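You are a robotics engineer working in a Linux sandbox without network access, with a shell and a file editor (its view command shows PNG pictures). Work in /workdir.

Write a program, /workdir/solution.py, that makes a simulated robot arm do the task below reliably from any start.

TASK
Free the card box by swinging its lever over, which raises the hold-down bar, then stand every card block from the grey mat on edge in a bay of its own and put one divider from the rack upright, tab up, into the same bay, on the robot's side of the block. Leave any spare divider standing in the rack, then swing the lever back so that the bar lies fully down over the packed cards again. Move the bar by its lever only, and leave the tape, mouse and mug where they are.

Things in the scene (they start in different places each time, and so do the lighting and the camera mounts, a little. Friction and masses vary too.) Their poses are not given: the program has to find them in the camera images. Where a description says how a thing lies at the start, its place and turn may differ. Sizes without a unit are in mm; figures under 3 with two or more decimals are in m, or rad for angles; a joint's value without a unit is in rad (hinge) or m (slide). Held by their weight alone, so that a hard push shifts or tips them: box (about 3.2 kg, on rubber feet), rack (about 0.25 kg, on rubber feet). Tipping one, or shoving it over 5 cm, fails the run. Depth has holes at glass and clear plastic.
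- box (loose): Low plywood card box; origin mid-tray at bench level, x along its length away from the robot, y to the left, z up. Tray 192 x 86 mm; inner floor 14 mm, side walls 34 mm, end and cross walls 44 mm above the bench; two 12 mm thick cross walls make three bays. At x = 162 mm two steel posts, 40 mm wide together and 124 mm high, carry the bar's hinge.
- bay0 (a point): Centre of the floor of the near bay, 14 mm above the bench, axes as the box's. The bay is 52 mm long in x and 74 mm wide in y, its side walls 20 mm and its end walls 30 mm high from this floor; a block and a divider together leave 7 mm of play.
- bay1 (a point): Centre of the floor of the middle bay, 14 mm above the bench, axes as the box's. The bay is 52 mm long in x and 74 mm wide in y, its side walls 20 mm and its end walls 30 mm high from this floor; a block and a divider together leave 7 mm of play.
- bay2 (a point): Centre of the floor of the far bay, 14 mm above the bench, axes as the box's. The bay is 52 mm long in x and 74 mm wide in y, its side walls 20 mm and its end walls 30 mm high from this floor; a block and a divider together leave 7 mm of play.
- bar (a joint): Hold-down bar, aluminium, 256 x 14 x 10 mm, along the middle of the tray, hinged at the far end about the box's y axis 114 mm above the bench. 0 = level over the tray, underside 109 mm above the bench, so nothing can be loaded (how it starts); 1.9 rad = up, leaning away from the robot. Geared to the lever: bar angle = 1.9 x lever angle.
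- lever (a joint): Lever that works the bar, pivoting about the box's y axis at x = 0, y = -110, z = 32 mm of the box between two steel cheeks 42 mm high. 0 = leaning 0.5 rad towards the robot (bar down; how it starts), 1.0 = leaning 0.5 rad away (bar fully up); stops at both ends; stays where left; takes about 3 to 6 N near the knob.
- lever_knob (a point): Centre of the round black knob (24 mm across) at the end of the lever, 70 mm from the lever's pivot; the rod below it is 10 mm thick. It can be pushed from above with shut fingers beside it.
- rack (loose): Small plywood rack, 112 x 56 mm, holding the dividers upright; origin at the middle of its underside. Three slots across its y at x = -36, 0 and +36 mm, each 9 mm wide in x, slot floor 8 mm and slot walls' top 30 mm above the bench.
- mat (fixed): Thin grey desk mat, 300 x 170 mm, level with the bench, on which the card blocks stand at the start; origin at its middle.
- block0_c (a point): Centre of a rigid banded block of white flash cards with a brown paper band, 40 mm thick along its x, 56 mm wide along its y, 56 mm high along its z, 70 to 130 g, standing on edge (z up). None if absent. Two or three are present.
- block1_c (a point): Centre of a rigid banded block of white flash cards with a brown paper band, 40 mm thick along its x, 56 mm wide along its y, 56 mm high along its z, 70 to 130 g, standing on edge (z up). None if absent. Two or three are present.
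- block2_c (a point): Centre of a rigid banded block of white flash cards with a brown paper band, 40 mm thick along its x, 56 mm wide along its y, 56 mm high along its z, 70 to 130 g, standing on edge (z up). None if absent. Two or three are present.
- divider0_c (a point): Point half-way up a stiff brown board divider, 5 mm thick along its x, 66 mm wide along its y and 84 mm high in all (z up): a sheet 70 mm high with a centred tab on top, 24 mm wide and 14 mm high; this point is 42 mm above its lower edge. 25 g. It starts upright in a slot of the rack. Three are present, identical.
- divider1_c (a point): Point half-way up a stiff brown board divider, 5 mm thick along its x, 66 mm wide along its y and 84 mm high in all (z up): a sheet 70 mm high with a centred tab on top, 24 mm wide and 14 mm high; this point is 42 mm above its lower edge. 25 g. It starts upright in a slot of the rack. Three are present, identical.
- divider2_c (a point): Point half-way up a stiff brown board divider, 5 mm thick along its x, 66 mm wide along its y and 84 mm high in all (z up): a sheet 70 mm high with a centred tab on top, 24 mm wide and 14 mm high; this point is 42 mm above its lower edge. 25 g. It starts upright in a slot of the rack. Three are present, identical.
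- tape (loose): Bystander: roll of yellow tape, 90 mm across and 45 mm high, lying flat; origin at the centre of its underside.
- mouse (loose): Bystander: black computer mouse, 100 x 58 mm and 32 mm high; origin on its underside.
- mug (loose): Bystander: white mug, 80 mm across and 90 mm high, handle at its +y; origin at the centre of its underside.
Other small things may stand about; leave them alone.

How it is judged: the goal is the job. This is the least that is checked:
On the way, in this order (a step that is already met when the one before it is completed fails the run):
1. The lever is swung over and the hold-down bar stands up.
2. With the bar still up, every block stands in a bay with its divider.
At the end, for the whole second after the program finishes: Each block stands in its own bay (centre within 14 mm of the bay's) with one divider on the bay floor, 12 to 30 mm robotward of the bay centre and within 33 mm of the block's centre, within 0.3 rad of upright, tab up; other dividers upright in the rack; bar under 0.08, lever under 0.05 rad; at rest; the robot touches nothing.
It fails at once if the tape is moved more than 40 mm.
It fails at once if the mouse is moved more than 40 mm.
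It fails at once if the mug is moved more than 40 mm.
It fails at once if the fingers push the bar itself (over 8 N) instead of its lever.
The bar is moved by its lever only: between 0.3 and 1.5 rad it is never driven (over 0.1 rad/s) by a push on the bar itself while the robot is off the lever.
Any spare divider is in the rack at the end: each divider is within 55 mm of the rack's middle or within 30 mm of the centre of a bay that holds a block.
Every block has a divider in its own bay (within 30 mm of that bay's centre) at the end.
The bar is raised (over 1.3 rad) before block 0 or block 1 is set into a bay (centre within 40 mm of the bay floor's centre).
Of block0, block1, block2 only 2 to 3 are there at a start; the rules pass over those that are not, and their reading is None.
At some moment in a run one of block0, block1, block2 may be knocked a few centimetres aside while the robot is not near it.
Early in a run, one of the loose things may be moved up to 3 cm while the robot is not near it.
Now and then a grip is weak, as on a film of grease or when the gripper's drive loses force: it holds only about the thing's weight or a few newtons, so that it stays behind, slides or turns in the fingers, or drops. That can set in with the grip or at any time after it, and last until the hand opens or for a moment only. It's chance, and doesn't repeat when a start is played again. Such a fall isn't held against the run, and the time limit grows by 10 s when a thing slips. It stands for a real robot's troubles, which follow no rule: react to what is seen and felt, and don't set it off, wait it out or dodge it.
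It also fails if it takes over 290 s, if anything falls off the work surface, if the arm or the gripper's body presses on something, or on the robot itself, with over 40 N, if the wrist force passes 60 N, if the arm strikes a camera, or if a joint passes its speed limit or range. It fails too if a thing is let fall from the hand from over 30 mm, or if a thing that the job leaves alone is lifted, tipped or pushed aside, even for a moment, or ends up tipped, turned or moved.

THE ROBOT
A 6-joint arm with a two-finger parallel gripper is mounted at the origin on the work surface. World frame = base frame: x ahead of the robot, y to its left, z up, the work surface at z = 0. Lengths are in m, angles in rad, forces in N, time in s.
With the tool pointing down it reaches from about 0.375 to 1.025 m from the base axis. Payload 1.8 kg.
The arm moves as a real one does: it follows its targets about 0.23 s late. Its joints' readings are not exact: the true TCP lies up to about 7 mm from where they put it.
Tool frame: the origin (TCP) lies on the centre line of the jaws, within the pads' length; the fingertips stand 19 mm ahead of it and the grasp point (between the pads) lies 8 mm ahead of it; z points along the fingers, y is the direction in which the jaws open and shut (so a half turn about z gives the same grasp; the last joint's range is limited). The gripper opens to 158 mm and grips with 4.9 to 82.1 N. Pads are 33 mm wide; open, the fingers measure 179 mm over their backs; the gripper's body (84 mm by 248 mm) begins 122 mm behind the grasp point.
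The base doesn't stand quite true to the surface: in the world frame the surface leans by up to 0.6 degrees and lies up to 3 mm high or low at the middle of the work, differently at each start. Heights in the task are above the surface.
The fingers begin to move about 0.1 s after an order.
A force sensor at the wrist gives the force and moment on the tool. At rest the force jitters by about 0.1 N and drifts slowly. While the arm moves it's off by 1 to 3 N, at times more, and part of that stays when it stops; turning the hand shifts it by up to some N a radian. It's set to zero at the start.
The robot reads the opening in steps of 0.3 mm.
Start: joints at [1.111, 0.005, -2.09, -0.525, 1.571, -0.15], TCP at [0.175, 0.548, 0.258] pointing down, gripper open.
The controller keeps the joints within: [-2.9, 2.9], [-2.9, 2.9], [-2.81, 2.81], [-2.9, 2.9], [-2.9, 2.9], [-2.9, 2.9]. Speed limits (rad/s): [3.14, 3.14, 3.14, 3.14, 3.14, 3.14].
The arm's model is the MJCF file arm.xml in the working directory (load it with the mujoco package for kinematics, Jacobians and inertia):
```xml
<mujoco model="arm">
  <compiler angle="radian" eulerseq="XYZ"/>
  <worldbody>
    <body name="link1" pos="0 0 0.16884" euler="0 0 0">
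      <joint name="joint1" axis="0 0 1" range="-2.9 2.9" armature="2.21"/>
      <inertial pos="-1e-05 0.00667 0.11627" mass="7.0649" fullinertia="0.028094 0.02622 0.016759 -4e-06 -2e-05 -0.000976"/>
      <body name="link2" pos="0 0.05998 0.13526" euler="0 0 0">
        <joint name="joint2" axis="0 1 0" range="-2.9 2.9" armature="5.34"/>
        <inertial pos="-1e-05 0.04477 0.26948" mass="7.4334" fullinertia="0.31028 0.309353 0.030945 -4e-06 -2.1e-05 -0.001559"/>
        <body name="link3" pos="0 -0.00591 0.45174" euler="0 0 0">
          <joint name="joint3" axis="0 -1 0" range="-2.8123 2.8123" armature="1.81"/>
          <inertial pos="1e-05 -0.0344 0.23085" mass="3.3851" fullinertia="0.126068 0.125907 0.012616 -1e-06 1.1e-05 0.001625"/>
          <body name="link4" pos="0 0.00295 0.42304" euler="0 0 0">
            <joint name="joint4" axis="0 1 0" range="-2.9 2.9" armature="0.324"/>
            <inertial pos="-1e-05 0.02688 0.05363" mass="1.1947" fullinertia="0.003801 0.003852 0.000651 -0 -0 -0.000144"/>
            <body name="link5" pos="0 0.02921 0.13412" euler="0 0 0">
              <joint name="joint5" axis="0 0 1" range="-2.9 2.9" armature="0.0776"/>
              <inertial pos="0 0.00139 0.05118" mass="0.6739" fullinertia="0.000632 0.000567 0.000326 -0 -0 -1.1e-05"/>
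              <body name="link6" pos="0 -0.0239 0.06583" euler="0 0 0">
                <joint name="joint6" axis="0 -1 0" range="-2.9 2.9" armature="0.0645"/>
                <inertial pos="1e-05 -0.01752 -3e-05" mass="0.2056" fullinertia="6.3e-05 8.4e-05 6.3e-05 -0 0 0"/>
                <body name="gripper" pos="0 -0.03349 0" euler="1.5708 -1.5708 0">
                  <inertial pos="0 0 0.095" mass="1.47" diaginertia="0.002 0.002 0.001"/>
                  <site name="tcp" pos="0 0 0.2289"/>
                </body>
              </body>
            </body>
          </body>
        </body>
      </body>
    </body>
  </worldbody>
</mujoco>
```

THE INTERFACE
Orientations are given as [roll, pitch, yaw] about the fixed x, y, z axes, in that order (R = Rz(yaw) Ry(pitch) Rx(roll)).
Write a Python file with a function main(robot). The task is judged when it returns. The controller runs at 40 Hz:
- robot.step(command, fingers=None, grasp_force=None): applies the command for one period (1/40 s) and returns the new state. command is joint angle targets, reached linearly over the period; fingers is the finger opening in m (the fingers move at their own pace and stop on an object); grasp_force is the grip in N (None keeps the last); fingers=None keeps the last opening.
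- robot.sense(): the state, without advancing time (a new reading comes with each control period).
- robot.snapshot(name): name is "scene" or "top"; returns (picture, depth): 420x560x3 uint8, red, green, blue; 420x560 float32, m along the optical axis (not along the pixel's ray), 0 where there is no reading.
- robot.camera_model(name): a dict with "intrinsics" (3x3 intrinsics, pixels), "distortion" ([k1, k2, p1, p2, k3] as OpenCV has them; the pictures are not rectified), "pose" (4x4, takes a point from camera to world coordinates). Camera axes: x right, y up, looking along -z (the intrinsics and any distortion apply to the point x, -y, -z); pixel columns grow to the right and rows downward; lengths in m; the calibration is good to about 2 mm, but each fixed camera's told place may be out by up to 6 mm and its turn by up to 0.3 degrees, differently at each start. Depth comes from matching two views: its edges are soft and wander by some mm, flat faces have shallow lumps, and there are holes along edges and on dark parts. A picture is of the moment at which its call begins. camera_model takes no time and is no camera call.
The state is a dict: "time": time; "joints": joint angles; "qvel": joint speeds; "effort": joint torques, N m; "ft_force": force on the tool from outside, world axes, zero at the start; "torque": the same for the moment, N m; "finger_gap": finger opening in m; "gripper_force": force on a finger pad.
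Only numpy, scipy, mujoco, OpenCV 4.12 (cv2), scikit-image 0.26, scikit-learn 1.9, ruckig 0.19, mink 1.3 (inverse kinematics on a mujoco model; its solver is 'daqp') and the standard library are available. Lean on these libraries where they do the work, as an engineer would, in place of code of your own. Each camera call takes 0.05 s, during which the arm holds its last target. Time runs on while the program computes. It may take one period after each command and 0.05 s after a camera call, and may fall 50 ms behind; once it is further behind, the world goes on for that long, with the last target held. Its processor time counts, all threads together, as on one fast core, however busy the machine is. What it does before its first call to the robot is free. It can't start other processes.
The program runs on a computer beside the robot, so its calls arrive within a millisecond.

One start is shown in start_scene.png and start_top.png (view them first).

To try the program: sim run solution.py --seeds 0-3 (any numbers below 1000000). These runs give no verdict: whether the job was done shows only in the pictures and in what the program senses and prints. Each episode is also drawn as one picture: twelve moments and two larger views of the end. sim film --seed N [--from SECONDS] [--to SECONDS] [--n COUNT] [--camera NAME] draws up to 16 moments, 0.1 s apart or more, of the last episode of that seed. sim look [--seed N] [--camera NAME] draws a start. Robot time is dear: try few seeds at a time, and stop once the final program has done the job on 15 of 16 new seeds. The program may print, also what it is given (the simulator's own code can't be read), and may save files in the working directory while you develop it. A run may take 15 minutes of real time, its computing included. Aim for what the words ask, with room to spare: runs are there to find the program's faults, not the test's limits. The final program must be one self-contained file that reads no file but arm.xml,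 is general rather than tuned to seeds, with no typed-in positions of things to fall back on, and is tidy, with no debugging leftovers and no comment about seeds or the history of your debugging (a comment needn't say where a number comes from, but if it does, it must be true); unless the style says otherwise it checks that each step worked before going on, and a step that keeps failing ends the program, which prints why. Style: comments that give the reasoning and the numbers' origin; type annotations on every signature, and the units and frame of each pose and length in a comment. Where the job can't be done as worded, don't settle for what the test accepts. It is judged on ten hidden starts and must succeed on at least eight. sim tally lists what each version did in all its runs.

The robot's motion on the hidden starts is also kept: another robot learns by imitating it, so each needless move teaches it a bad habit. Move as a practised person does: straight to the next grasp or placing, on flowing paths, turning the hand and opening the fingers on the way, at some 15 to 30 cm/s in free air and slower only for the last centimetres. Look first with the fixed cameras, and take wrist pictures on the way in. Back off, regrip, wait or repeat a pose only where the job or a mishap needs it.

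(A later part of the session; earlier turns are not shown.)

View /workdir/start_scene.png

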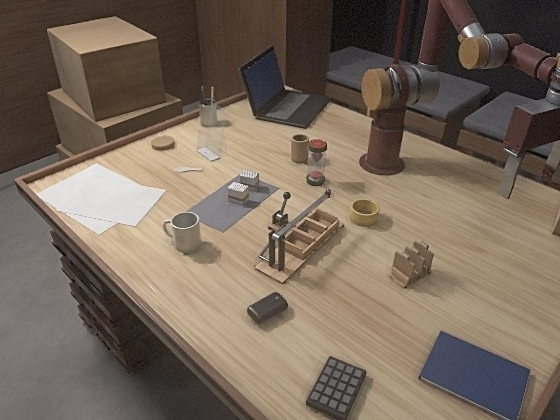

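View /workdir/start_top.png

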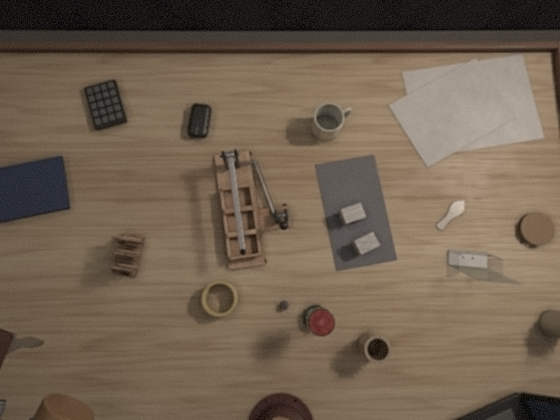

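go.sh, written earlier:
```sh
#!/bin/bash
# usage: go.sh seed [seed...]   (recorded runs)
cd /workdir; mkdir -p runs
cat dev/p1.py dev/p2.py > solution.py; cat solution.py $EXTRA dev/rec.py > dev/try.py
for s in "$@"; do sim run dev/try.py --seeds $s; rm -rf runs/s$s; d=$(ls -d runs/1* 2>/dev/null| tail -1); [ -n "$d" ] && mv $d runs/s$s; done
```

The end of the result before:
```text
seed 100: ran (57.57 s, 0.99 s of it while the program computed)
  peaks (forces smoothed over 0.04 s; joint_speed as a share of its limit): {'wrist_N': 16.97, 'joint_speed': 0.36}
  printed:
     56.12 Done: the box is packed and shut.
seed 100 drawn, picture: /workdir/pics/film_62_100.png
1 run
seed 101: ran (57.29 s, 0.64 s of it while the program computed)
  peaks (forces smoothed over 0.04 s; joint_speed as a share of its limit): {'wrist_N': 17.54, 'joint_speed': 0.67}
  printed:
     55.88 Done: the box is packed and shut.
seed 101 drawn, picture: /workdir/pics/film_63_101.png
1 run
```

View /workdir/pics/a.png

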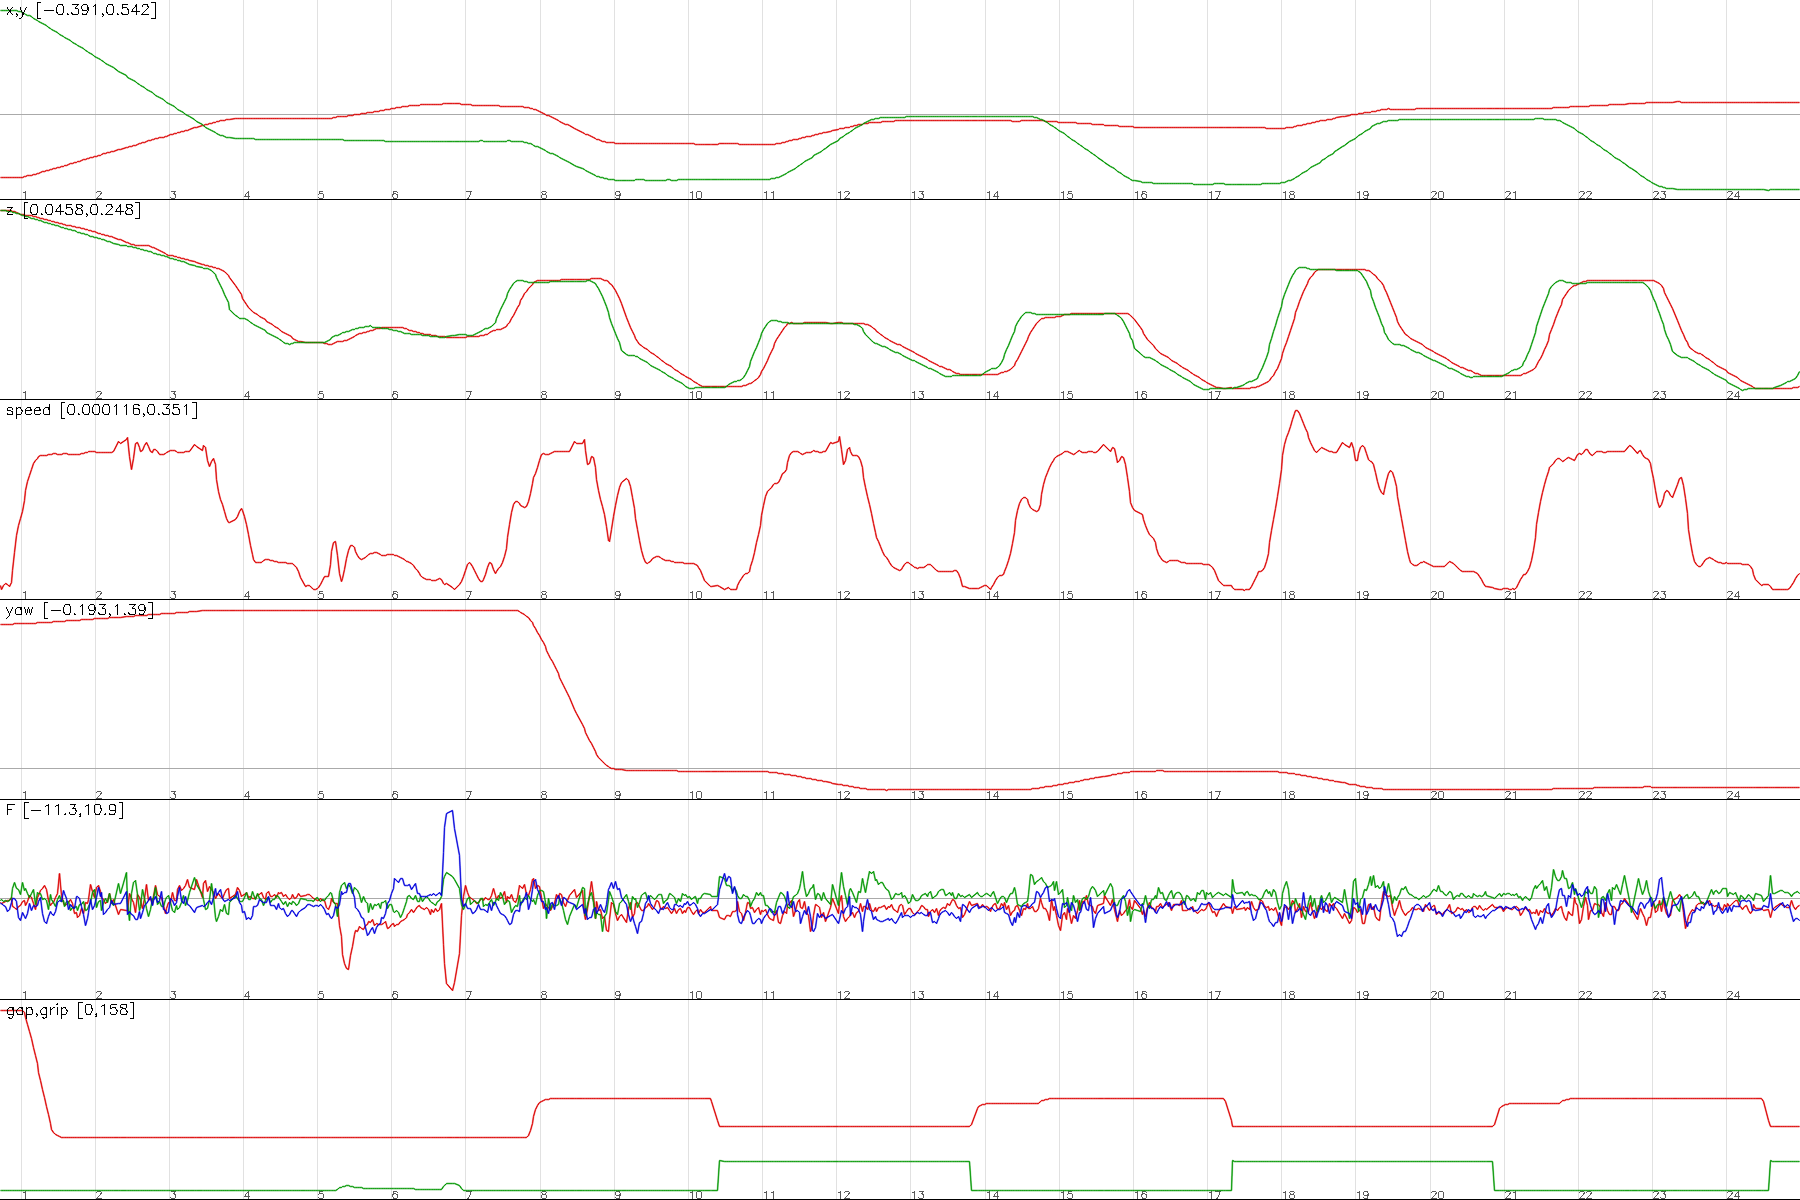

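```bash
cd /workdir; md5sum solution.py; sim run solution.py --seeds 200-203 2>&1 | cut -c1-160
```

```text
11af1f53eef2ecdd11bc149559a80672  solution.py
seed 200: ran (42.66 s, 0.38 s of it while the program computed)
  peaks (forces smoothed over 0.04 s; joint_speed as a share of its limit): {'wrist_N': 20.71, 'joint_speed': 0.36}
  printed:
    Done: the box is packed and shut.
seed 201: ran (41.96 s, 0.41 s of it while the program computed)
  peaks (forces smoothed over 0.04 s; joint_speed as a share of its limit): {'wrist_N': 13.77, 'joint_speed': 0.35}
  printed:
    Done: the box is packed and shut.
seed 202: ran (67.98 s, 0.53 s of it while the program computed)
  peaks (forces smoothed over 0.04 s; joint_speed as a share of its limit): {'wrist_N': 17.86, 'joint_speed': 0.57}
  printed:
    Done: the box is packed and shut.
seed 203: ran (22.33 s, 0.53 s of it while the program computed)
  peaks (forces smoothed over 0.04 s; joint_speed as a share of its limit): {'wrist_N': 15.56, 'joint_speed': 0.29}
  printed:
    While putting a block into bay 1: a block is no longer standing where it was.
    Stopped: a block stands where the fingers cannot get around it.
seed 200 drawn, picture: /workdir/pics/film_67_200.png
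seed 201 drawn, picture: /workdir/pics/film_67_201.png
seed 202 drawn, picture: /workdir/pics/film_67_202.png
seed 203 drawn, picture: /workdir/pics/film_67_203.png
4 run
```

View /workdir/pics/film_67_203.png

View /workdir/pics/film_67_202.png

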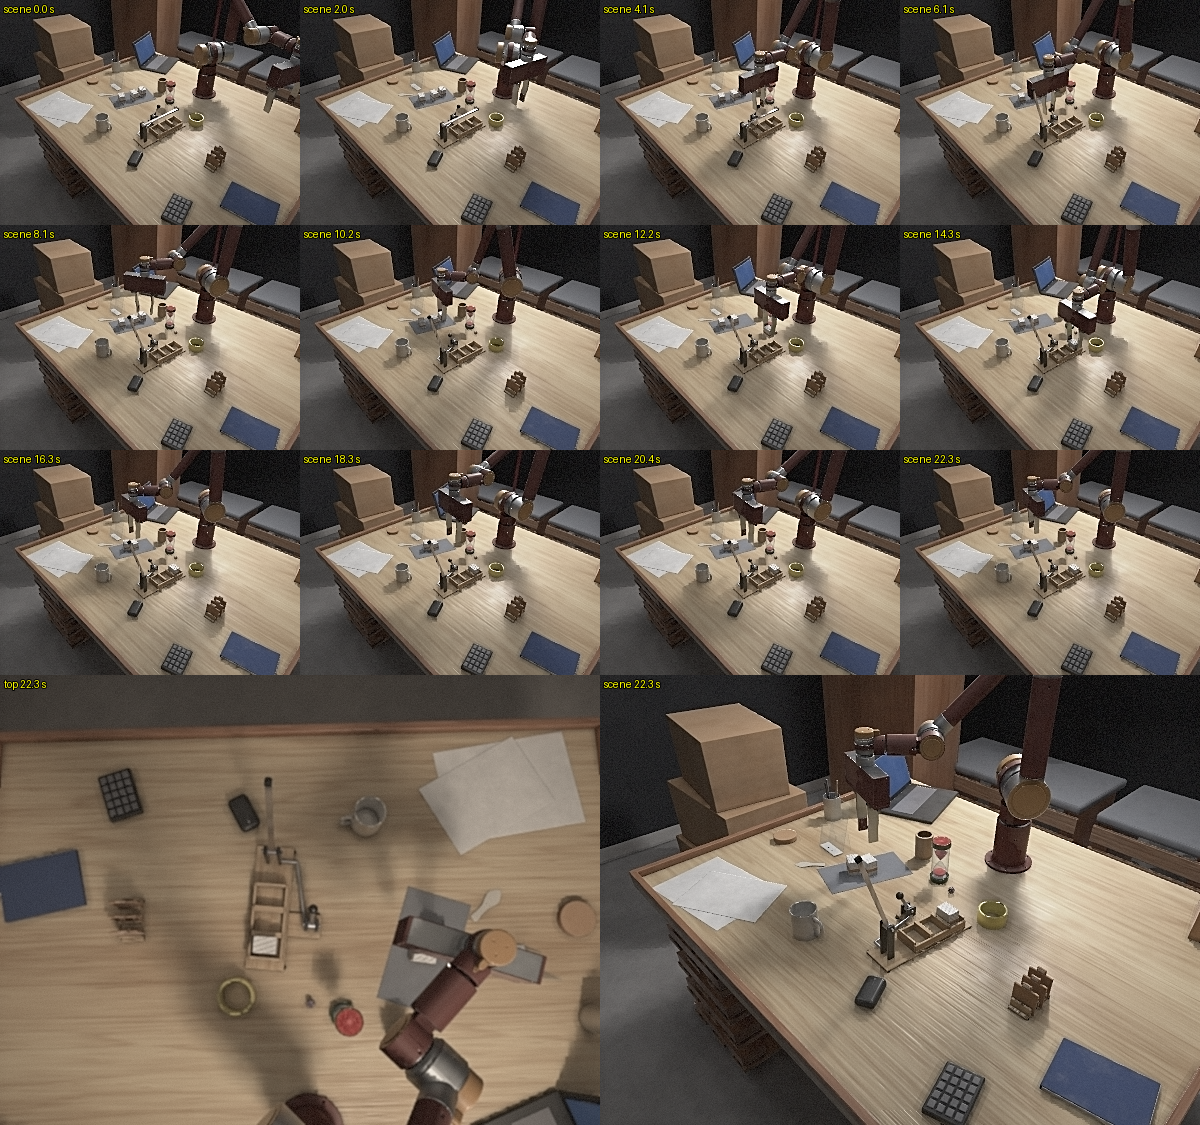

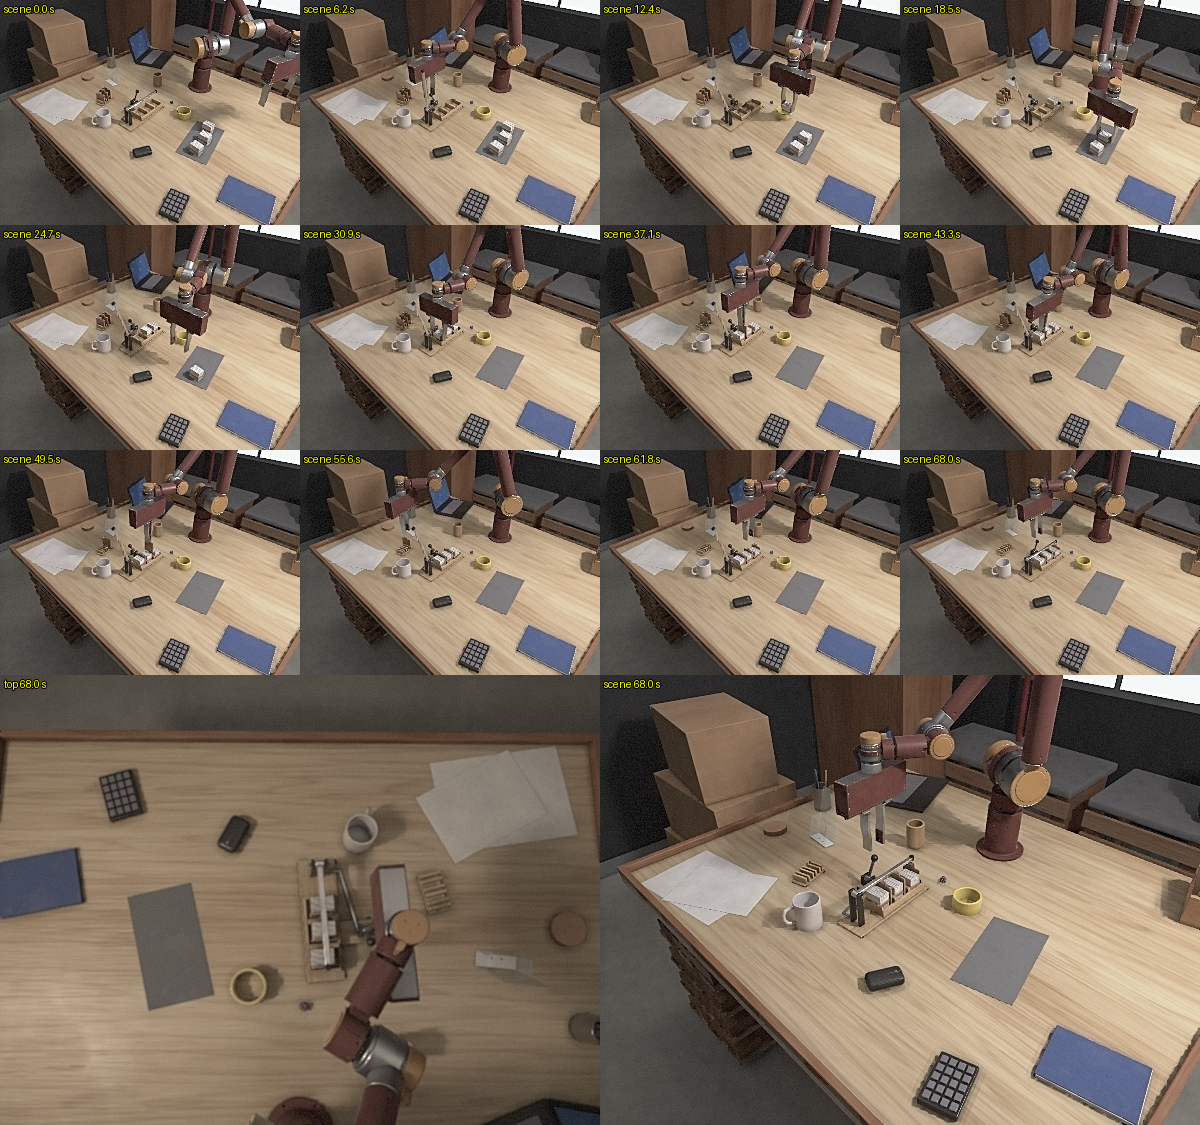

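```bash
cd /workdir && cat dev/go.sh && dev/go.sh 203 2>&1 | tail -20; grep -n "def " dev/p3.py
```

```bash
cd /workdir && cat dev/p3.py
```

```text
#!/bin/bash
# usage: go.sh seed [seed...]   (recorded runs)
cd /workdir; mkdir -p runs
cat dev/p1.py dev/p2.py dev/p3.py > solution.py; cat solution.py $EXTRA dev/rec.py > dev/try.py
for s in "$@"; do sim run dev/try.py --seeds $s; rm -rf runs/s$s; d=$(ls -d runs/1* 2>/dev/null| tail -1); [ -n "$d" ] && mv $d runs/s$s; done
seed 203: ran (22.93 s, 0.53 s of it while the program computed)
  peaks (forces smoothed over 0.04 s; joint_speed as a share of its limit): {'wrist_N': 15.45, 'joint_speed': 0.29}
  printed:
     15.81 While putting a block into bay 1: a block is no longer standing where it was.
     21.57 Stopped: a block stands where the fingers cannot get around it.
seed 203 drawn, picture: /workdir/pics/film_68_203.png
1 run
37:    def width(self) -> float:
42:    def opening(self) -> float:
46:    def place(self) -> Array:
65:    def __init__(self, robot: Any, kinematics: Kinematics) -> None:
87:    def survey(self, views: list[View]) -> tuple[Thing, list[Thing], Thing]:
117:    def survey_rest(self, top: View) -> tuple[Array, Array]:
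134:    def look(self) -> list[View]:
145:    def contents(self) -> list[Screen]:
150:    def screens(self) -> list[Screen]:
154:    def relief(self, margin: float, without: Thing | None = None) -> Relief:
165:    def follow(self, thing: Thing, views: Sequence[View]) -> None:
173:    def find_standing(self, views: Sequence[View], near: Array, block: Thing | None = None) -> Array | None:
184:    def follow_rack(self, views: Sequence[View]) -> None:
189:    def follow_blocks(self, views: Sequence[View]) -> None:
206:    def lose(self, block: Thing) -> None:
211:    def measure_leans(self, views: Sequence[View]) -> None:
222:    def measure_lever(self, views: Sequence[View]) -> float:
230:    def gap_in(self, bay: int) -> Array:
234:    def waiting(self) -> list[int]:
238:    def face(self, bay: int) -> float:
242:    def cramped(self, bay: int) -> bool:
246:    def follow_packed(self, views: Sequence[View]) -> None:
260:    def check_box(self, views: Sequence[View]) -> None:
276:    def check_load(self, view: View, least: float) -> None:
298:    def hand_points(self, opening: float) -> Array:
305:    def safe_heights(self, places: Array) -> Array:
315:    def set_off(self, goal: Array, gently: float = 6 * MM) -> None:
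334:    def come_down(self, goal: Array, slow: float, speed: float) -> None:
347:    def approach(self, goal: Callable[[], Array], opening: float, slow: float,
376:    def grip(self, width: float, squeeze: float, over: float = 1.5 * MM) -> list[View]:
391:    def holds(self, width: float, over: float = 6 * MM) -> bool:
395:    def take(self, shape: Shape, width: float, pose: Array, release: float) -> None:
405:    def watch_grip(self) -> None:
422:    def let_go(self) -> None:
432:    def place_for(self, pose: Array) -> Array:
436:    def lower(self, entry: Array, seat: Array, rim: float) -> Array | None:
464:    def deliver(self, aim: Callable[[], tuple[Array, Array]], rim: float, lowest_wall: float, gently: float = 6 * MM,
514:    def swing(self, end: float) -> None:
522:        def place(lever: float, back: float = 0.0) -> Array:
529:        def update(views: list[View]) -> None:
555:    def block_grasp(self, block: Thing) -> tuple[Grasp, int]:
565:    def free_spot(self, near: Array) -> Array:
574:    def take_block(self, block: Thing) -> Grasp:
578:        def update(views: list[View]) -> None:
601:    def on_bay_floor(self, pose: Array) -> Array:
605:    def load_block(self, bay: int) -> None:
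610:        def aim() -> tuple[Array, Array]:
614:        def update(views: list[View], attempt: int) -> None:
631:    def reseat_block(self, bay: int) -> None:
649:    def load_divider(self) -> None:
655:        def tab(which: int) -> float:
659:        def grasp(x: float) -> Array:
663:        def straddle() -> Array:
668:        def update(views: list[View]) -> None:
687:    def seat_divider(self, gently: float) -> None:
691:        def aim() -> tuple[Array, Array]:
696:        def update(views: list[View], attempt: int) -> None:
709:    def rack_divider(self) -> None:
717:    def free_slots(self) -> set[int]:
723:    def back_off(self) -> None:
736:    def stand_aside(self, spot: Array) -> list[View]:
753:    def find_put_away(self, shape: Shape, spot: Array, views: Sequence[View]) -> bool:
778:    def sort_out_divider(self, views: Sequence[View]) -> bool:
796:    def retrieve(self) -> None:
814:    def pull_out(self, pose: Array, seat: Array) -> None:
834:    def arm_room(self, place: Array, relief: Relief) -> float:
850:    def fallen_grasps(self, shape: Shape, pose: Array) -> Iterator[tuple[Array, float, Array, float]]:
877:    def plan_stand_up(self, shape: Shape, pose: Array) -> Rescue:
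909:    def stand_up(self, shape: Shape, pose: Array) -> None:
935:    def next_step(self) -> tuple[str, Callable[[], None]] | None:
951:    def run(self) -> None:
968:def main(robot: Any) -> None:
```

```text
# --------------------------------------------------------------------------------------- job

# How far the fingertips reach below a thing's top; in a bay they then clear the walls and the block.
BLOCK_BITE, DIVIDER_BITE = 30 * MM, 24 * MM
BLOCK_SEAT = 4.5 * MM  # beyond the bay's centre: 1.5 mm from the far wall, leaving the gap for the divider
CLEARANCE, MARGIN = 18 * MM, 12 * MM  # over, and beside, whatever the hand passes
INSIDE = 9 * MM  # a divider this near a bay's floor is between the side walls, even if it has turned by 0.3 rad
TRIES = 4  # for each step
# In divider_votes a hidden seat was seen to get about 0, an empty one -6 or less, a divider in clear view 6 or more.
VOTES = 5


class Mishap(Exception):
    """A step went wrong in a way that another try can mend."""


@dataclass
class Load:
    """What the hand holds."""
    shape: Shape
    width: float  # m, between the pads
    grip: Array  # its pose in the tool frame
    source: Array  # the hand's place where it was taken
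    release: float  # m, the opening that lets it go
    doubtful: bool = False  # whether the grip's pose is no more than a guess


@dataclass
class Grasp:
    """A way to take a standing block from above."""
    block: Thing
    crosswise: bool  # across its thickness instead of its width
    bite: float  # m, of the fingertips below its top
    spare: float  # m, of opening beyond the block

    @property
    def width(self) -> float:
        """The block's size between the pads (m)."""
        return BLOCK_THICKNESS if self.crosswise else BLOCK_WIDTH

    @property
    def opening(self) -> float:
        """The finger opening (m) on the way down."""
        return self.width + self.spare

    def place(self) -> Array:
        """The hand's place."""
        tcp = apply(self.block.pose, (0, 0, BLOCK_HEIGHT - self.bite + FINGERTIP))
        return np.r_[tcp, half_turn(yaw_of(self.block.pose) + np.pi / 2 * self.crosswise), 0]


class Rescue(NamedTuple):
    """A way to pick up a fallen thing and set it down again."""
    standing: bool  # whether it ends up standing rather than flat
    merit: float  # m, the room for the arm less the costs
    place: Array  # of the hand, to take it
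    width: float  # m, between the pads
    lying: Array  # its pose (bench) as the hand regards it
    seat: Array  # its pose (bench) when set down


class Job:
    """The packing job, and what is known about the bench."""

    def __init__(self, robot: Any, kinematics: Kinematics) -> None:
        self.cameras = {name: Camera(name, robot.camera_model(name)) for name in CAMERAS}
        self.calibration = Calibration(self.cameras, kinematics)
        self.hand_doubt = 16 * MM  # m, how far the hand may be from where it is thought to be
        self.lever = 0.0  # rad
        self.load: Load | None = None
        self.lost: list[tuple[Shape, Array]] = []  # what has dropped, and about where (bench, m)
        self.fallen: list[Screen] = []  # a dropped thing that has been found, while the hand goes to it
        self.packed: dict[int, Array] = {}  # poses of the blocks in the box's frame, by bay
        self.divided: dict[int, Array] = {}  # likewise for the dividers
        self.leans = {0: 0.0, 1: 0.0, 2: 0.0}  # rad, of the dividers in the rack, by slot
        joints = robot.sense()["joints"]
        self.views = [View(camera, *robot.snapshot(name), joints) for name, camera in self.cameras.items()]
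        self.box, self.blocks, self.rack = self.survey(self.views)
        self.first_top = self.views[0]
        self.clutter, self.fittings = self.survey_rest(self.first_top)
        self.leeway = Relief(self.clutter).grown(MARGIN + 30 * MM)  # a bystander may yet be moved by 3 cm
        self.spots = [block.pose for block in self.blocks]  # places on the mat (bench) with room for the hand
        self.arm = Arm(robot, self.calibration)

    # ---- looking

    def survey(self, views: list[View]) -> tuple[Thing, list[Thing], Thing]:
        """Find the box, the blocks and the rack in the first pictures, and make both cameras agree on them."""
        for view in views:
            self.calibration.see_bench(view)
        pose, score = search(views[:1], BOX_SHUT, REACH_CENTRE, REACH, np.arange(-0.7, 0.71, 0.07), BOX_BAND)[0]
        if score < 0.2:
            raise Failure("the card box is not to be seen")
        box = Thing(BOX_SHUT, pose, BOX_BAND, 0.05)
        # Blocks were seen to score 0.7 or more, and other things 0.5 at most.
        found = search(views[:1], BLOCK, REACH_CENTRE, REACH, np.arange(-1.5, 1.6, 0.2), BLOCK_BAND, 3)
        blocks = [Thing(BLOCK, pose, BLOCK_BAND, 0.18) for pose, score in found if score > 0.58]
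        if len(blocks) < 2:
            raise Failure("fewer than two card blocks are to be seen")
        for thing in [*blocks, box]:
            singles = [Thing(thing.shape, thing.seek([view], 18 * MM)[0], thing.band, thing.turn) for view in views]
            for single, view in zip(singles, views):
                single.measure([view])
            thing.pose, thing.edges = singles[0].pose, singles[0].edges + singles[1].edges
            self.calibration.see_thing(thing.edges, thing.pose)
        # Thin dividers show poorly in the depth, where the mug can rival them; but they are brown.
        found = search(views, FULL_RACK, REACH_CENTRE, REACH, np.arange(-1.5, 1.6, 0.15), RACK_BAND, 4)
        sheets = np.array([(x, y, 0.06) for x in SLOT_X for y in (-0.02, 0, 0.02)])
        pose, score = max(found, key=lambda pair: pair[1] + min(views[1].brownness(apply(pair[0], sheets)), 0.15))
        if score < 0.3:
            raise Failure("the rack with its dividers is not to be seen")
        rack = Thing(FULL_RACK, pose, RACK_BAND, 0.1)
        rack.pose = rack.seek(views, 6 * MM)[0]
        rack.measure(views)
        return box, blocks, rack

    def survey_rest(self, top: View) -> tuple[Array, Array]:
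        """Points (m) on the bystanders, in the bench frame, and on the lever's linkage, in the box's frame."""
        cloud = top.cloud(2)
        cloud = cloud[(cloud[:, 2] > 7 * MM) & (cloud[:, 2] < 0.22)]  # above the noise, below the arm
        hand = self.calibration.tool(top.joints)[:2, 3]
        cloud = cloud[np.linalg.norm(cloud[:, :2] - hand, axis=1) > 0.13]  # its edges smear down to the bench
        local = apply(np.linalg.inv(self.box.pose), cloud)
        # The pictures show the linkage running from the lever's cheeks slantwise to the hinge.
        x, y = local[:, 0], local[:, 1]
        on_linkage = (x > -0.05) & (x < 0.18) & (y < -0.05) & (y > np.maximum(-0.15, 0.4 * x - 0.16))
        fittings, cloud = local[on_linkage & (local[:, 2] < 45 * MM)], cloud[~on_linkage]
        for thing in [self.box, self.rack, *self.blocks]:
            local = apply(np.linalg.inv(thing.pose), cloud)[:, :2]
            low, high = thing.shape.parts[:, 0, :2].min(0), thing.shape.parts[:, 1, :2].max(0)
            cloud = cloud[((local < low - 18 * MM) | (local > high + 18 * MM)).any(1)]  # depth smears edges
        return cloud, fittings

    def look(self) -> list[View]:
        """Take a picture with each camera (top, scene), and refine the calibration on the hand in them."""
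        views = {}
        for name in ("scene", "top"):  # the scene camera shows more of the housing, so it leads
            views[name] = self.arm.snapshot(self.cameras[name])
            if self.calibration.see_hand(views[name], self.hand_doubt):
                self.hand_doubt = self.hand_doubt / 2 if self.hand_doubt > 6 * MM else 0.0
        self.arm.tick()
        self.views = [views[name] for name in CAMERAS]
        return self.views

    def contents(self) -> list[Screen]:
        """The blocks and dividers in the box."""
        return [(shape, self.box.pose @ pose) for shape, poses in ((BLOCK, self.packed), (DIVIDER, self.divided))
                for pose in poses.values()]

    def screens(self) -> list[Screen]:
        """The box and its contents."""
        return [(self.box.shape, self.box.pose), *self.contents()]

    def relief(self, margin: float, without: Thing | None = None) -> Relief:
        """Everything known to stand on the bench, save one thing, widened by a margin (m)."""
        lid = np.array([(x, y, 1) for x in (-0.8, 0, 0.8) for y in (-0.8, 0, 0.8)])
        knob = knob_centre(self.lever) + KNOB_RADIUS * lid
        bar = [bar_line(BAR_UP * self.lever) + (0, y, 5 * MM) for y in (-6 * MM, 0, 6 * MM)]
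        things = [(thing.shape, thing.pose) for thing in [self.box, *self.blocks] if thing is not without]
        things += [(RACK_BODY, self.rack.pose), *self.contents(), *self.fallen]
        things += [(DIVIDER, self.rack.pose @ leaning(slot, lean)) for slot, lean in self.leans.items()]
        points = np.vstack([self.clutter, apply(self.box.pose, np.vstack([self.fittings, knob, *bar]))])
        return Relief(points, things).grown(margin)

    def follow(self, thing: Thing, views: Sequence[View]) -> None:
        """Update the pose of a thing that someone may have shifted by a few centimetres."""
        rough = thing.seek(views, 40 * MM)[0]
        self.arm.tick()
        far = np.linalg.norm(apply(rough, (0.05, 0, 0)) - apply(thing.pose, (0.05, 0, 0))) > 5 * MM
        thing.measure(views, self.contents(), rough if far else None)
        self.arm.tick()

    def find_standing(self, views: Sequence[View], near: Array, block: Thing | None = None) -> Array | None:
        """Rough pose (bench) of a block that stands on the bench near a point (m): the given one, or an unknown one."""
        found = search(views, BLOCK, np.r_[near[:2], 0], (0.09, 0.09), np.arange(-1.5, 1.6, 0.2), BLOCK_BAND, 3)
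        for pose, score in found:
            top = over_block(pose)
            level = any(np.median(np.nan_to_num(abs(view.heights(top) - BLOCK_HEIGHT), nan=1)) < 7 * MM
                        for view in views)
            if score > 0.55 and level and self.relief(3 * MM, without=block).room(top) > BLOCK_HEIGHT - 12 * MM:
                return pose
        return None

    def follow_rack(self, views: Sequence[View]) -> None:
        """Update the rack's pose, as long as it still has its first shape."""
        if len(self.leans) == len(SLOT_X) and not any(self.leans.values()):
            self.follow(self.rack, views)

    def follow_blocks(self, views: Sequence[View]) -> None:
        """Notice if a block on the mat has been knocked aside, and find it again."""
        for block in self.blocks:
            if block.pose[2, 3] > 0 or block.score(views) > 0.6:
                continue
            # A poor score may only mean that the hand or the bar is in the way.
            self.arm.tick()
            pose = self.find_standing(views, block.pose[:3, 3], block)
            self.arm.tick()
            if pose is not None and np.linalg.norm(pose[:2, 3] - block.pose[:2, 3]) > 8 * MM:
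                block.measure(views, self.screens(), pose)
            elif pose is None:
                inside = over_block(block.pose, BLOCK_HEIGHT - 8 * MM)
                if max((view.behind(inside) > 20 * MM).sum() for view in views) >= 3:
                    self.lose(block)
                    raise Mishap("a block is no longer standing where it was")

    def lose(self, block: Thing) -> None:
        """Strike a block off the books, so that it is searched for."""
        self.blocks.remove(block)
        self.lost.append((BLOCK, block.pose[:3, 3]))

    def measure_leans(self, views: Sequence[View]) -> None:
        """Note which dividers lean in their slots: once jostled they tip by up to 0.18 rad."""
        for slot in self.leans:
            screens = [(RACK_BODY, self.rack.pose)] + [(DIVIDER, self.rack.pose @ leaning(other, lean))
                                                       for other, lean in self.leans.items() if other != slot]
            edge_sets = [Edges(view, DIVIDER, self.rack.pose @ leaning(slot, 0), screens) for view in views]
            leans = np.linspace(-0.2, 0.2, 21)
            support = np.array([mean_support(edge_sets, self.rack.pose @ leaning(slot, lean)) for lean in leans])
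            self.leans[slot] = float(leans[np.argmax(support + 0.04 * (abs(leans) < 0.01))])
            self.arm.tick()

    def measure_lever(self, views: Sequence[View]) -> float:
        """The lever's angle (rad) to about 0.05, from where the depth shows the bar."""
        levers = np.linspace(0, 1, 21)
        points = apply(self.box.pose, [bar_line(BAR_UP * lever)[40:-8] for lever in levers])
        behind = np.nan_to_num(np.hstack([view.behind(points) for view in views]), nan=-1)
        votes = np.maximum(1 - abs(behind - 5 * MM) / (30 * MM), 0).sum(1) - (behind > 60 * MM).sum(1)
        return float(levers[votes.argmax()])

    def gap_in(self, bay: int) -> Array:
        """Pose (bench) of a divider in the middle of the gap that a well placed block leaves in a bay."""
        return self.box.pose @ planar(BAY_X[bay] + (BLOCK_SEAT - (BLOCK_THICKNESS + BAY_LENGTH) / 2) / 2, 0, BAY_FLOOR)

    def waiting(self) -> list[int]:
        """The bays that have a block but no divider, the farthest first."""
        return sorted(self.packed.keys() - self.divided.keys(), reverse=True)

    def face(self, bay: int) -> float:
        """How far the bay's block reaches towards the robot (x in the box's frame, m)."""
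        return float(apply(self.packed[bay], BLOCK.corners[0])[:, 0].min())

    def cramped(self, bay: int) -> bool:
        """Whether the bay's block leaves a divider less than 2 mm of play."""
        return self.face(bay) - (BAY_X[bay] - BAY_LENGTH / 2) < DIVIDER_THICKNESS + 2 * MM

    def follow_packed(self, views: Sequence[View]) -> None:
        """Notice if a block that still waits for its divider has been knocked about in its bay."""
        for bay in self.waiting():
            block = Thing(BLOCK, self.box.pose @ self.packed[bay], PACKED_BAND, 0.08)
            screens = [screen for screen in self.screens() if not np.allclose(screen[1], block.pose)]
            block.edges = [Edges(view, BLOCK, block.pose, screens) for view in views]
            block.measure(views, screens, self.box.pose @ planar(BAY_X[bay] - 2 * MM, 0, BAY_FLOOR))
            seen = np.linalg.inv(self.box.pose) @ block.pose
            # Within the pictures' noise, where the hand left it is the better guess.
            moved = np.linalg.norm((seen - self.packed[bay])[:2, 3]) > 3.5 * MM or abs(yaw_of(seen)) > 0.09
            if moved and seen[0, 3] < BAY_X[bay] + 7.5 * MM:  # any farther would be inside the far wall
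                self.packed[bay] = seen
            self.arm.tick()

    def check_box(self, views: Sequence[View]) -> None:
        """Make sure that what was put into the box stands there."""
        for bay, pose in list(self.divided.items()):
            if divider_votes(views, self.box.pose @ pose, in_rack=False)[0] < -VOTES:
                del self.divided[bay]
                self.lost.append((DIVIDER, apply(self.box.pose, pose[:3, 3])))
< truncated lines 266-703 >
...tly, update)
        if pose[2, 3] > BAY_FLOOR + INSIDE:
            self.lost.append((DIVIDER, pose[:3, 3]))
            raise Mishap("the divider was not felt to go right down")
        self.divided[bay] = self.on_bay_floor(pose)

    def rack_divider(self) -> None:
        """Stand the held divider in a free slot of the rack."""
        slot = max(self.free_slots())
        seat = self.rack.pose @ leaning(slot, 0)
        seat = seat @ planar(0, 0, 0, np.pi * (seat[:3, 0] @ (self.arm.tool() @ self.load.grip)[:3, 0] < 0))
        self.deliver(lambda: (seat, seat), SLOT_WALL_TOP - SLOT_FLOOR, SLOT_WALL_TOP - SLOT_FLOOR)
        self.leans[slot] = 0.0

    def free_slots(self) -> set[int]:
        """The rack's slots that hold no divider."""
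        return set(range(len(SLOT_X))) - self.leans.keys()

    # ---- after a mishap

    def back_off(self) -> None:
        """Open the fingers and rise clear of whatever they were at."""
        arm = self.arm
        arm.brake()
        if arm.opening == 0 and arm.state["finger_gap"] > 2 * MM:
            arm.opening = max(arm.state["finger_gap"] + 22 * MM, 28 * MM)
            for _ in range(10):
                arm.tick()
        self.set_off(arm.plan[-1] * (1, 1, 1, 1, 0))
        arm.run()
        if self.lever in (0, 1):
            self.follow(self.box, self.look())

    def stand_aside(self, spot: Array) -> list[View]:
        """Move the arm out of both cameras' way to a spot (bench, m), and take quiet pictures."""
        arm = self.arm
        # Swing the arm about its base until neither it nor its wrist, which is offset to one side,
        # is over the spot; and stay high, since the depth misses clear things.
        bearing = np.arctan2(spot[1], spot[0])
        bearing += -0.55 if bearing > 0.15 else 0.75 if bearing < -0.4 else -0.6
        goal = np.array([0.55 * np.cos(bearing), 0.55 * np.sin(bearing), 0.23, arm.plan[-1, 3], 0])
        self.set_off(goal)
        arm.settle(5 * MM)
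        depths = [arm.snapshot(self.cameras["top"]).depth for _ in range(2)]
        views = self.look()
        depth = np.median([*depths, views[0].depth], axis=0)
        # The depth's wide lumps are as high as a divider lying flat, but they stay where they are.
        views[0].depth = (depth + (depth > 0) * self.first_top.lumps()).astype(np.float32)
        return views

    def find_put_away(self, shape: Shape, spot: Array, views: Sequence[View]) -> bool:
        """Look for a lost thing near a spot (bench, m) where it stands properly, and enter it in the books."""
        if shape is BLOCK:
            pose = self.find_standing(views, spot)
            if pose is not None:
                self.blocks.append(Thing(BLOCK, pose, BLOCK_BAND, 0.18))
                self.blocks[-1].measure(views, self.screens())
                return True
            for bay in set(range(len(BAY_X))) - self.packed.keys():
                block = Thing(BLOCK, self.box.pose @ planar(BAY_X[bay], 0, BAY_FLOOR), PACKED_BAND, 0.08)
                block.pose, score = block.seek(views, 6 * MM)
                top = over_block(block.pose)
                if score > 0.4 and (abs(views[0].heights(top) - top[..., 2]) < 6 * MM).sum() >= 8:
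                    block.measure(views, self.screens())
                    self.packed[bay] = np.linalg.inv(self.box.pose) @ block.pose
                    return True
            return False
        for slot in self.free_slots():
            seat = self.rack.pose @ leaning(slot, 0)
            votes, pose = divider_votes(views, seat, in_rack=True)
            if votes > 2 * VOTES and np.linalg.norm((pose - seat)[:3, 3]) < 7 * MM:
                self.leans[slot] = 0.0
                return True
        return False

    def sort_out_divider(self, views: Sequence[View]) -> bool:
        """Look for the lost divider in the gaps and slots, and seat it anew if askew; False if it is elsewhere."""
        for bay in self.waiting():
            if divider_votes(views, self.gap_in(bay), in_rack=False)[0] > VOTES:
                pose = find_stuck(views, self.gap_in(bay), self.screens())
                if pose is None:
                    self.divided[bay] = self.on_bay_floor(self.gap_in(bay))
                    self.lost.pop()
                else:
                    self.pull_out(pose, self.gap_in(bay))
                return True
        for slot in self.free_slots():
            votes, pose = divider_votes(views, self.rack.pose @ leaning(slot, 0), in_rack=True)
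            if votes > 2 * VOTES:
                self.pull_out(pose, pose)
                return True
        return False

    def retrieve(self) -> None:
        """Find what was dropped and, unless it stands properly, stand it up on the mat or in the rack."""
        shape, spot = self.lost[-1]
        if self.find_put_away(shape, spot, self.views):
            self.lost.pop()
            return
        views = self.stand_aside(spot)
        if self.find_put_away(shape, spot, views):
            self.lost.pop()
            return
        if shape is DIVIDER and self.sort_out_divider(views):
            return
        pose = find_fallen(views, shape, self.relief(9 * MM), spot)
        if pose is None:
            raise Mishap("what was dropped is not to be seen")
        self.lost[-1] = shape, pose[:3, 3]
        self.stand_up(shape, pose)

    def pull_out(self, pose: Array, seat: Array) -> None:
        """Take a divider that is stuck askew at a pose near its seat (both bench) by its faces, and seat it anew."""
        arm, opening = self.arm, 30 * MM
        pads = apply(pose, (0, 0, DIVIDER_HEIGHT - DIVIDER_BITE / 2))
        place = np.r_[pads + (0, 0, FINGERTIP - DIVIDER_BITE / 2), yaw_of(seat) + np.pi / 2, 0]
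        room = self.relief(0).room(apply(tool_pose(place), outline(finger_shape(opening))))
        place[2] += max(4 * MM - room, 0)  # the fingertips stay above the blocks
        self.fallen = [(DIVIDER, pose)]
        arrived = self.approach(lambda: place, opening, 45 * MM)
        self.fallen = []
        if not arrived:
            raise Mishap("the fingers met something on the way down to the divider")
        arm.add(line(seat[:3, 0] * (seat[:3, 0] @ (seat[:3, 3] - place[:3])), NEAR_SPEED))  # undo its lean
        arm.settle(1.5 * MM)
        self.grip(DIVIDER_THICKNESS, 15)
        self.lost.pop()
        self.take(DIVIDER, DIVIDER_THICKNESS, pose, 28 * MM)
        self.load.doubtful = True
        self.seat_divider(40 * MM)

    def arm_room(self, place: Array, relief: Relief) -> float:
        """Least height (m) of the housing and the wrist above the relief at a place; negative if out of reach."""
        arm, kinematics = self.arm, self.calibration.kinematics
        joints = arm.targets
        above = place + (0, 0, 0.12, 0, 0)
        for passed in [*np.linspace(arm.plan[-1], above, 12)[1:], place]:
            joints = self.calibration.joints(tool_pose(passed), joints, arm.errors)
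            # Near a joint's limit, with the elbow straight, or with the wrist's axes in line:
            if abs(joints).max() > 2.75 or joints[2] > -0.55 or abs(np.sin(joints[4])) < 0.25:
                return -1.0
        kinematics.forward(joints)
        # The wrist's three links count as balls of 60 mm radius.
        underside = 60 * MM * np.array([(0, 0, -1), (1, 0, -0.7), (-1, 0, -0.7), (0, 1, -0.7), (0, -1, -0.7)])
        wrist = kinematics.data.xpos[4:7, None] + underside
        return float(relief.room(np.vstack([apply(tool_pose(place), outline(HAND_BODY)), *wrist])))

    def fallen_grasps(self, shape: Shape, pose: Array) -> Iterator[tuple[Array, float, Array, float]]:
        """Ways to take a fallen thing at a pose (bench), so that tilting the hand can stand it up.

        Yields the hand's place, the width (m) between the pads, the thing's pose as the hand
        regards it, and a cost (m).
        """
        relief = self.relief(0)
        if shape is BLOCK:  # its square cards would stand on any of their four edges, though the first is the right one
            anchor, quarters, widths = BLOCK_HEIGHT / 2, range(4), (BLOCK_WIDTH, BLOCK_THICKNESS)
        else:  # the pads go a little above its centre of mass
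            anchor, quarters, widths = 50 * MM, range(1), (DIVIDER_WIDTH,)
        shares = (0, 0.2, 0.35, 0.48, 0.62)  # of the thing's pitch, by which the hand tilts to take it
        for quarter, width, side, share in itertools.product(quarters, widths, (0, np.pi), shares):
            lying = pose @ swung((quarter * np.pi / 2, 0, 0), BLOCK_HEIGHT / 2) @ planar(0, 0, 0, side)
            jaws = lying[:3, 0 if width == BLOCK_THICKNESS else 1]
            yaw = np.arctan2(-jaws[0], jaws[1])
            pitch = np.arctan2(lying[:3, 2] @ (np.cos(yaw), np.sin(yaw), 0), lying[2, 2])
            if abs(jaws[2]) > 0.45 or abs(pitch) > 2.0:  # those faces look up and down, or it is upside down
                continue
            place = np.r_[apply(lying, (0, 0, anchor)), yaw, share * pitch]
            place[:3] -= tool_pose(place)[:3, 2] * GRASP_POINT
            # The pads' corners go no lower than what it lies on.
            lift = max(-relief.room(apply(tool_pose(place), outline(finger_shape(width + 18 * MM)))), 0)
            place[2] += lift
            if lift < 26 * MM:
                yield place, width, lying, 0.05 * (quarter > 0) + 3 * max(lift - FINGERTIP, 0) + 0.1 * abs(jaws[2])

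    def plan_stand_up(self, shape: Shape, pose: Array) -> Rescue:
        """The roomiest way to stand up a fallen thing at a pose (bench), or else to lay it flat on the mat."""
        near, wide = self.relief(4 * MM), self.relief(15 * MM)
        spot = self.free_spot(pose[:3, 3])[:2, 3]
        if shape is BLOCK:
            thickness = BLOCK_THICKNESS
            upright = [planar(*spot, 0, yaw) for yaw in (-np.pi / 2, 0, np.pi / 2)]
        else:
            thickness = DIVIDER_THICKNESS
            upright = [self.rack.pose @ leaning(slot, 0) @ planar(0, 0, 0, yaw)
                       for slot in self.free_slots() for yaw in (0, np.pi)]
        # Lying across the arm's reach, it can be taken with the hand tilted either way.
        flat = [planar(*spot, thickness / 2, yaw) @ rigid((0, pitch, 0)) @ planar(0, 0, -35 * MM)
                for yaw, pitch in itertools.product((-np.pi / 2, np.pi / 2), repeat=2)]
        options = []
        for place, width, lying, cost in self.fallen_grasps(shape, pose):
            room = self.arm_room(place, wide)
            for index, seat in enumerate(upright + flat if room > 8 * MM else ()):
                tool, standing = seat @ np.linalg.inv(lying) @ tool_pose(place), index < len(upright)
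                end = place_of(tool)
                if abs(end[4]) > 1.35 or abs(tool[2, 1]) > 0.5:  # the hand would lie too flat, or on its side
                    continue
                if standing and near.room(apply(tool_pose(end), outline(finger_shape(width)))) < 0:
                    continue
                least = min(room, self.arm_room(end, wide), 40 * MM)  # more room than that is no better
                turning = abs(end[3] - place[3]) + abs(place[3] - self.arm.plan[-1, 3]) + abs(end[4] - place[4])
                if least > 8 * MM:
                    options.append(Rescue(standing, least - cost - 0.01 * turning, place, width, lying, seat))
        if not options:
            raise Failure("what was dropped lies where the hand cannot take it")
        return max(options, key=lambda option: (option.standing, option.merit))

    def stand_up(self, shape: Shape, pose: Array) -> None:
        """Take a fallen thing at a pose (bench) with the hand tilted, and tilt the other way to stand it up."""
        standing, _, place, width, lying, seat = self.plan_stand_up(shape, pose)
        arm, opening = self.arm, width + 18 * MM
        self.fallen = [(shape, pose)]
        # If a pad meets something early, the grip below still shows whether the thing is within reach.
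        arrived = self.approach(lambda: place + (0, 0, 1 * MM, 0, 0), opening, 40 * MM)
        self.fallen = []
        if arrived and shape is DIVIDER:  # its edge is only 5 mm high, so the pads feel for what it lies on
            arm.add(line((0, 0, -12 * MM), 0.015))
            arm.settle(0.5 * MM, stop=arm.feeler(3))
            arm.halt()
        arm.add(line((0, 0, 1 * MM), NEAR_SPEED))  # a pad that rubs on something can jam the fingers
        arm.settle(0.3 * MM)
        self.grip(width, 40, over=5 * MM)
        self.lost.pop()
        self.take(shape, width, lying, opening)
        rim = SLOT_WALL_TOP - SLOT_FLOOR if standing and shape is DIVIDER else 0.0
        self.deliver(lambda: (seat, seat), rim, max(rim, 20 * MM))
        self.lost.append((shape, seat[:3, 3]))  # it is entered in the books once it is seen to stand
        if not standing:
            raise Mishap("there was no room to stand it up, so it was laid on the mat")
        self.back_off()

    # ---- the whole

    def next_step(self) -> tuple[str, Callable[[], None]] | None:
        """What is to be done next, with a name for it; None when the job is finished."""
        waiting = self.waiting()
        if self.lost:
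            return "picking up what was dropped", self.retrieve
        if not self.blocks and not waiting:
            return ("shutting the box", lambda: self.swing(0.0)) if self.lever > 0 else None
        if self.lever < 1:
            return "opening the box", lambda: self.swing(1.0)
        for bay in filter(self.cramped, waiting):
            return f"making room for the divider in bay {bay}", lambda: self.reseat_block(bay)
        if self.blocks:  # all blocks go in first: that saves turning the hand, and no divider is in their way
            bay = min(set(range(len(BAY_X))) - self.packed.keys())
            return f"putting a block into bay {bay}", lambda: self.load_block(bay)
        return f"putting in divider {len(self.divided) + 1}", self.load_divider

    def run(self) -> None:
        """Work through the steps, trying each again after a mishap, and end with the hand clear."""
        failures: Counter[str] = Counter()
        while step := self.next_step():
            name, action = step
            try:
                action()
            except Mishap as mishap:
                print(f"While {name}: {mishap}.")
                failures[name] += 1
                self.back_off()
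                if failures[name] >= TRIES:
                    raise Failure(f"{name} failed {TRIES} times") from mishap
        self.arm.add(line((0, 0, 50 * MM), FREE_SPEED), self.arm.left())
        self.arm.settle(1 * MM)


def main(robot: Any) -> None:
    """Do the job, and say how it ended."""
    kinematics = Kinematics()  # loaded before the first call to the robot, while time is free
    try:
        Job(robot, kinematics).run()
        print("Done: the box is packed and shut.")
    except Failure as failure:
        print(f"Stopped: {failure}.")
```

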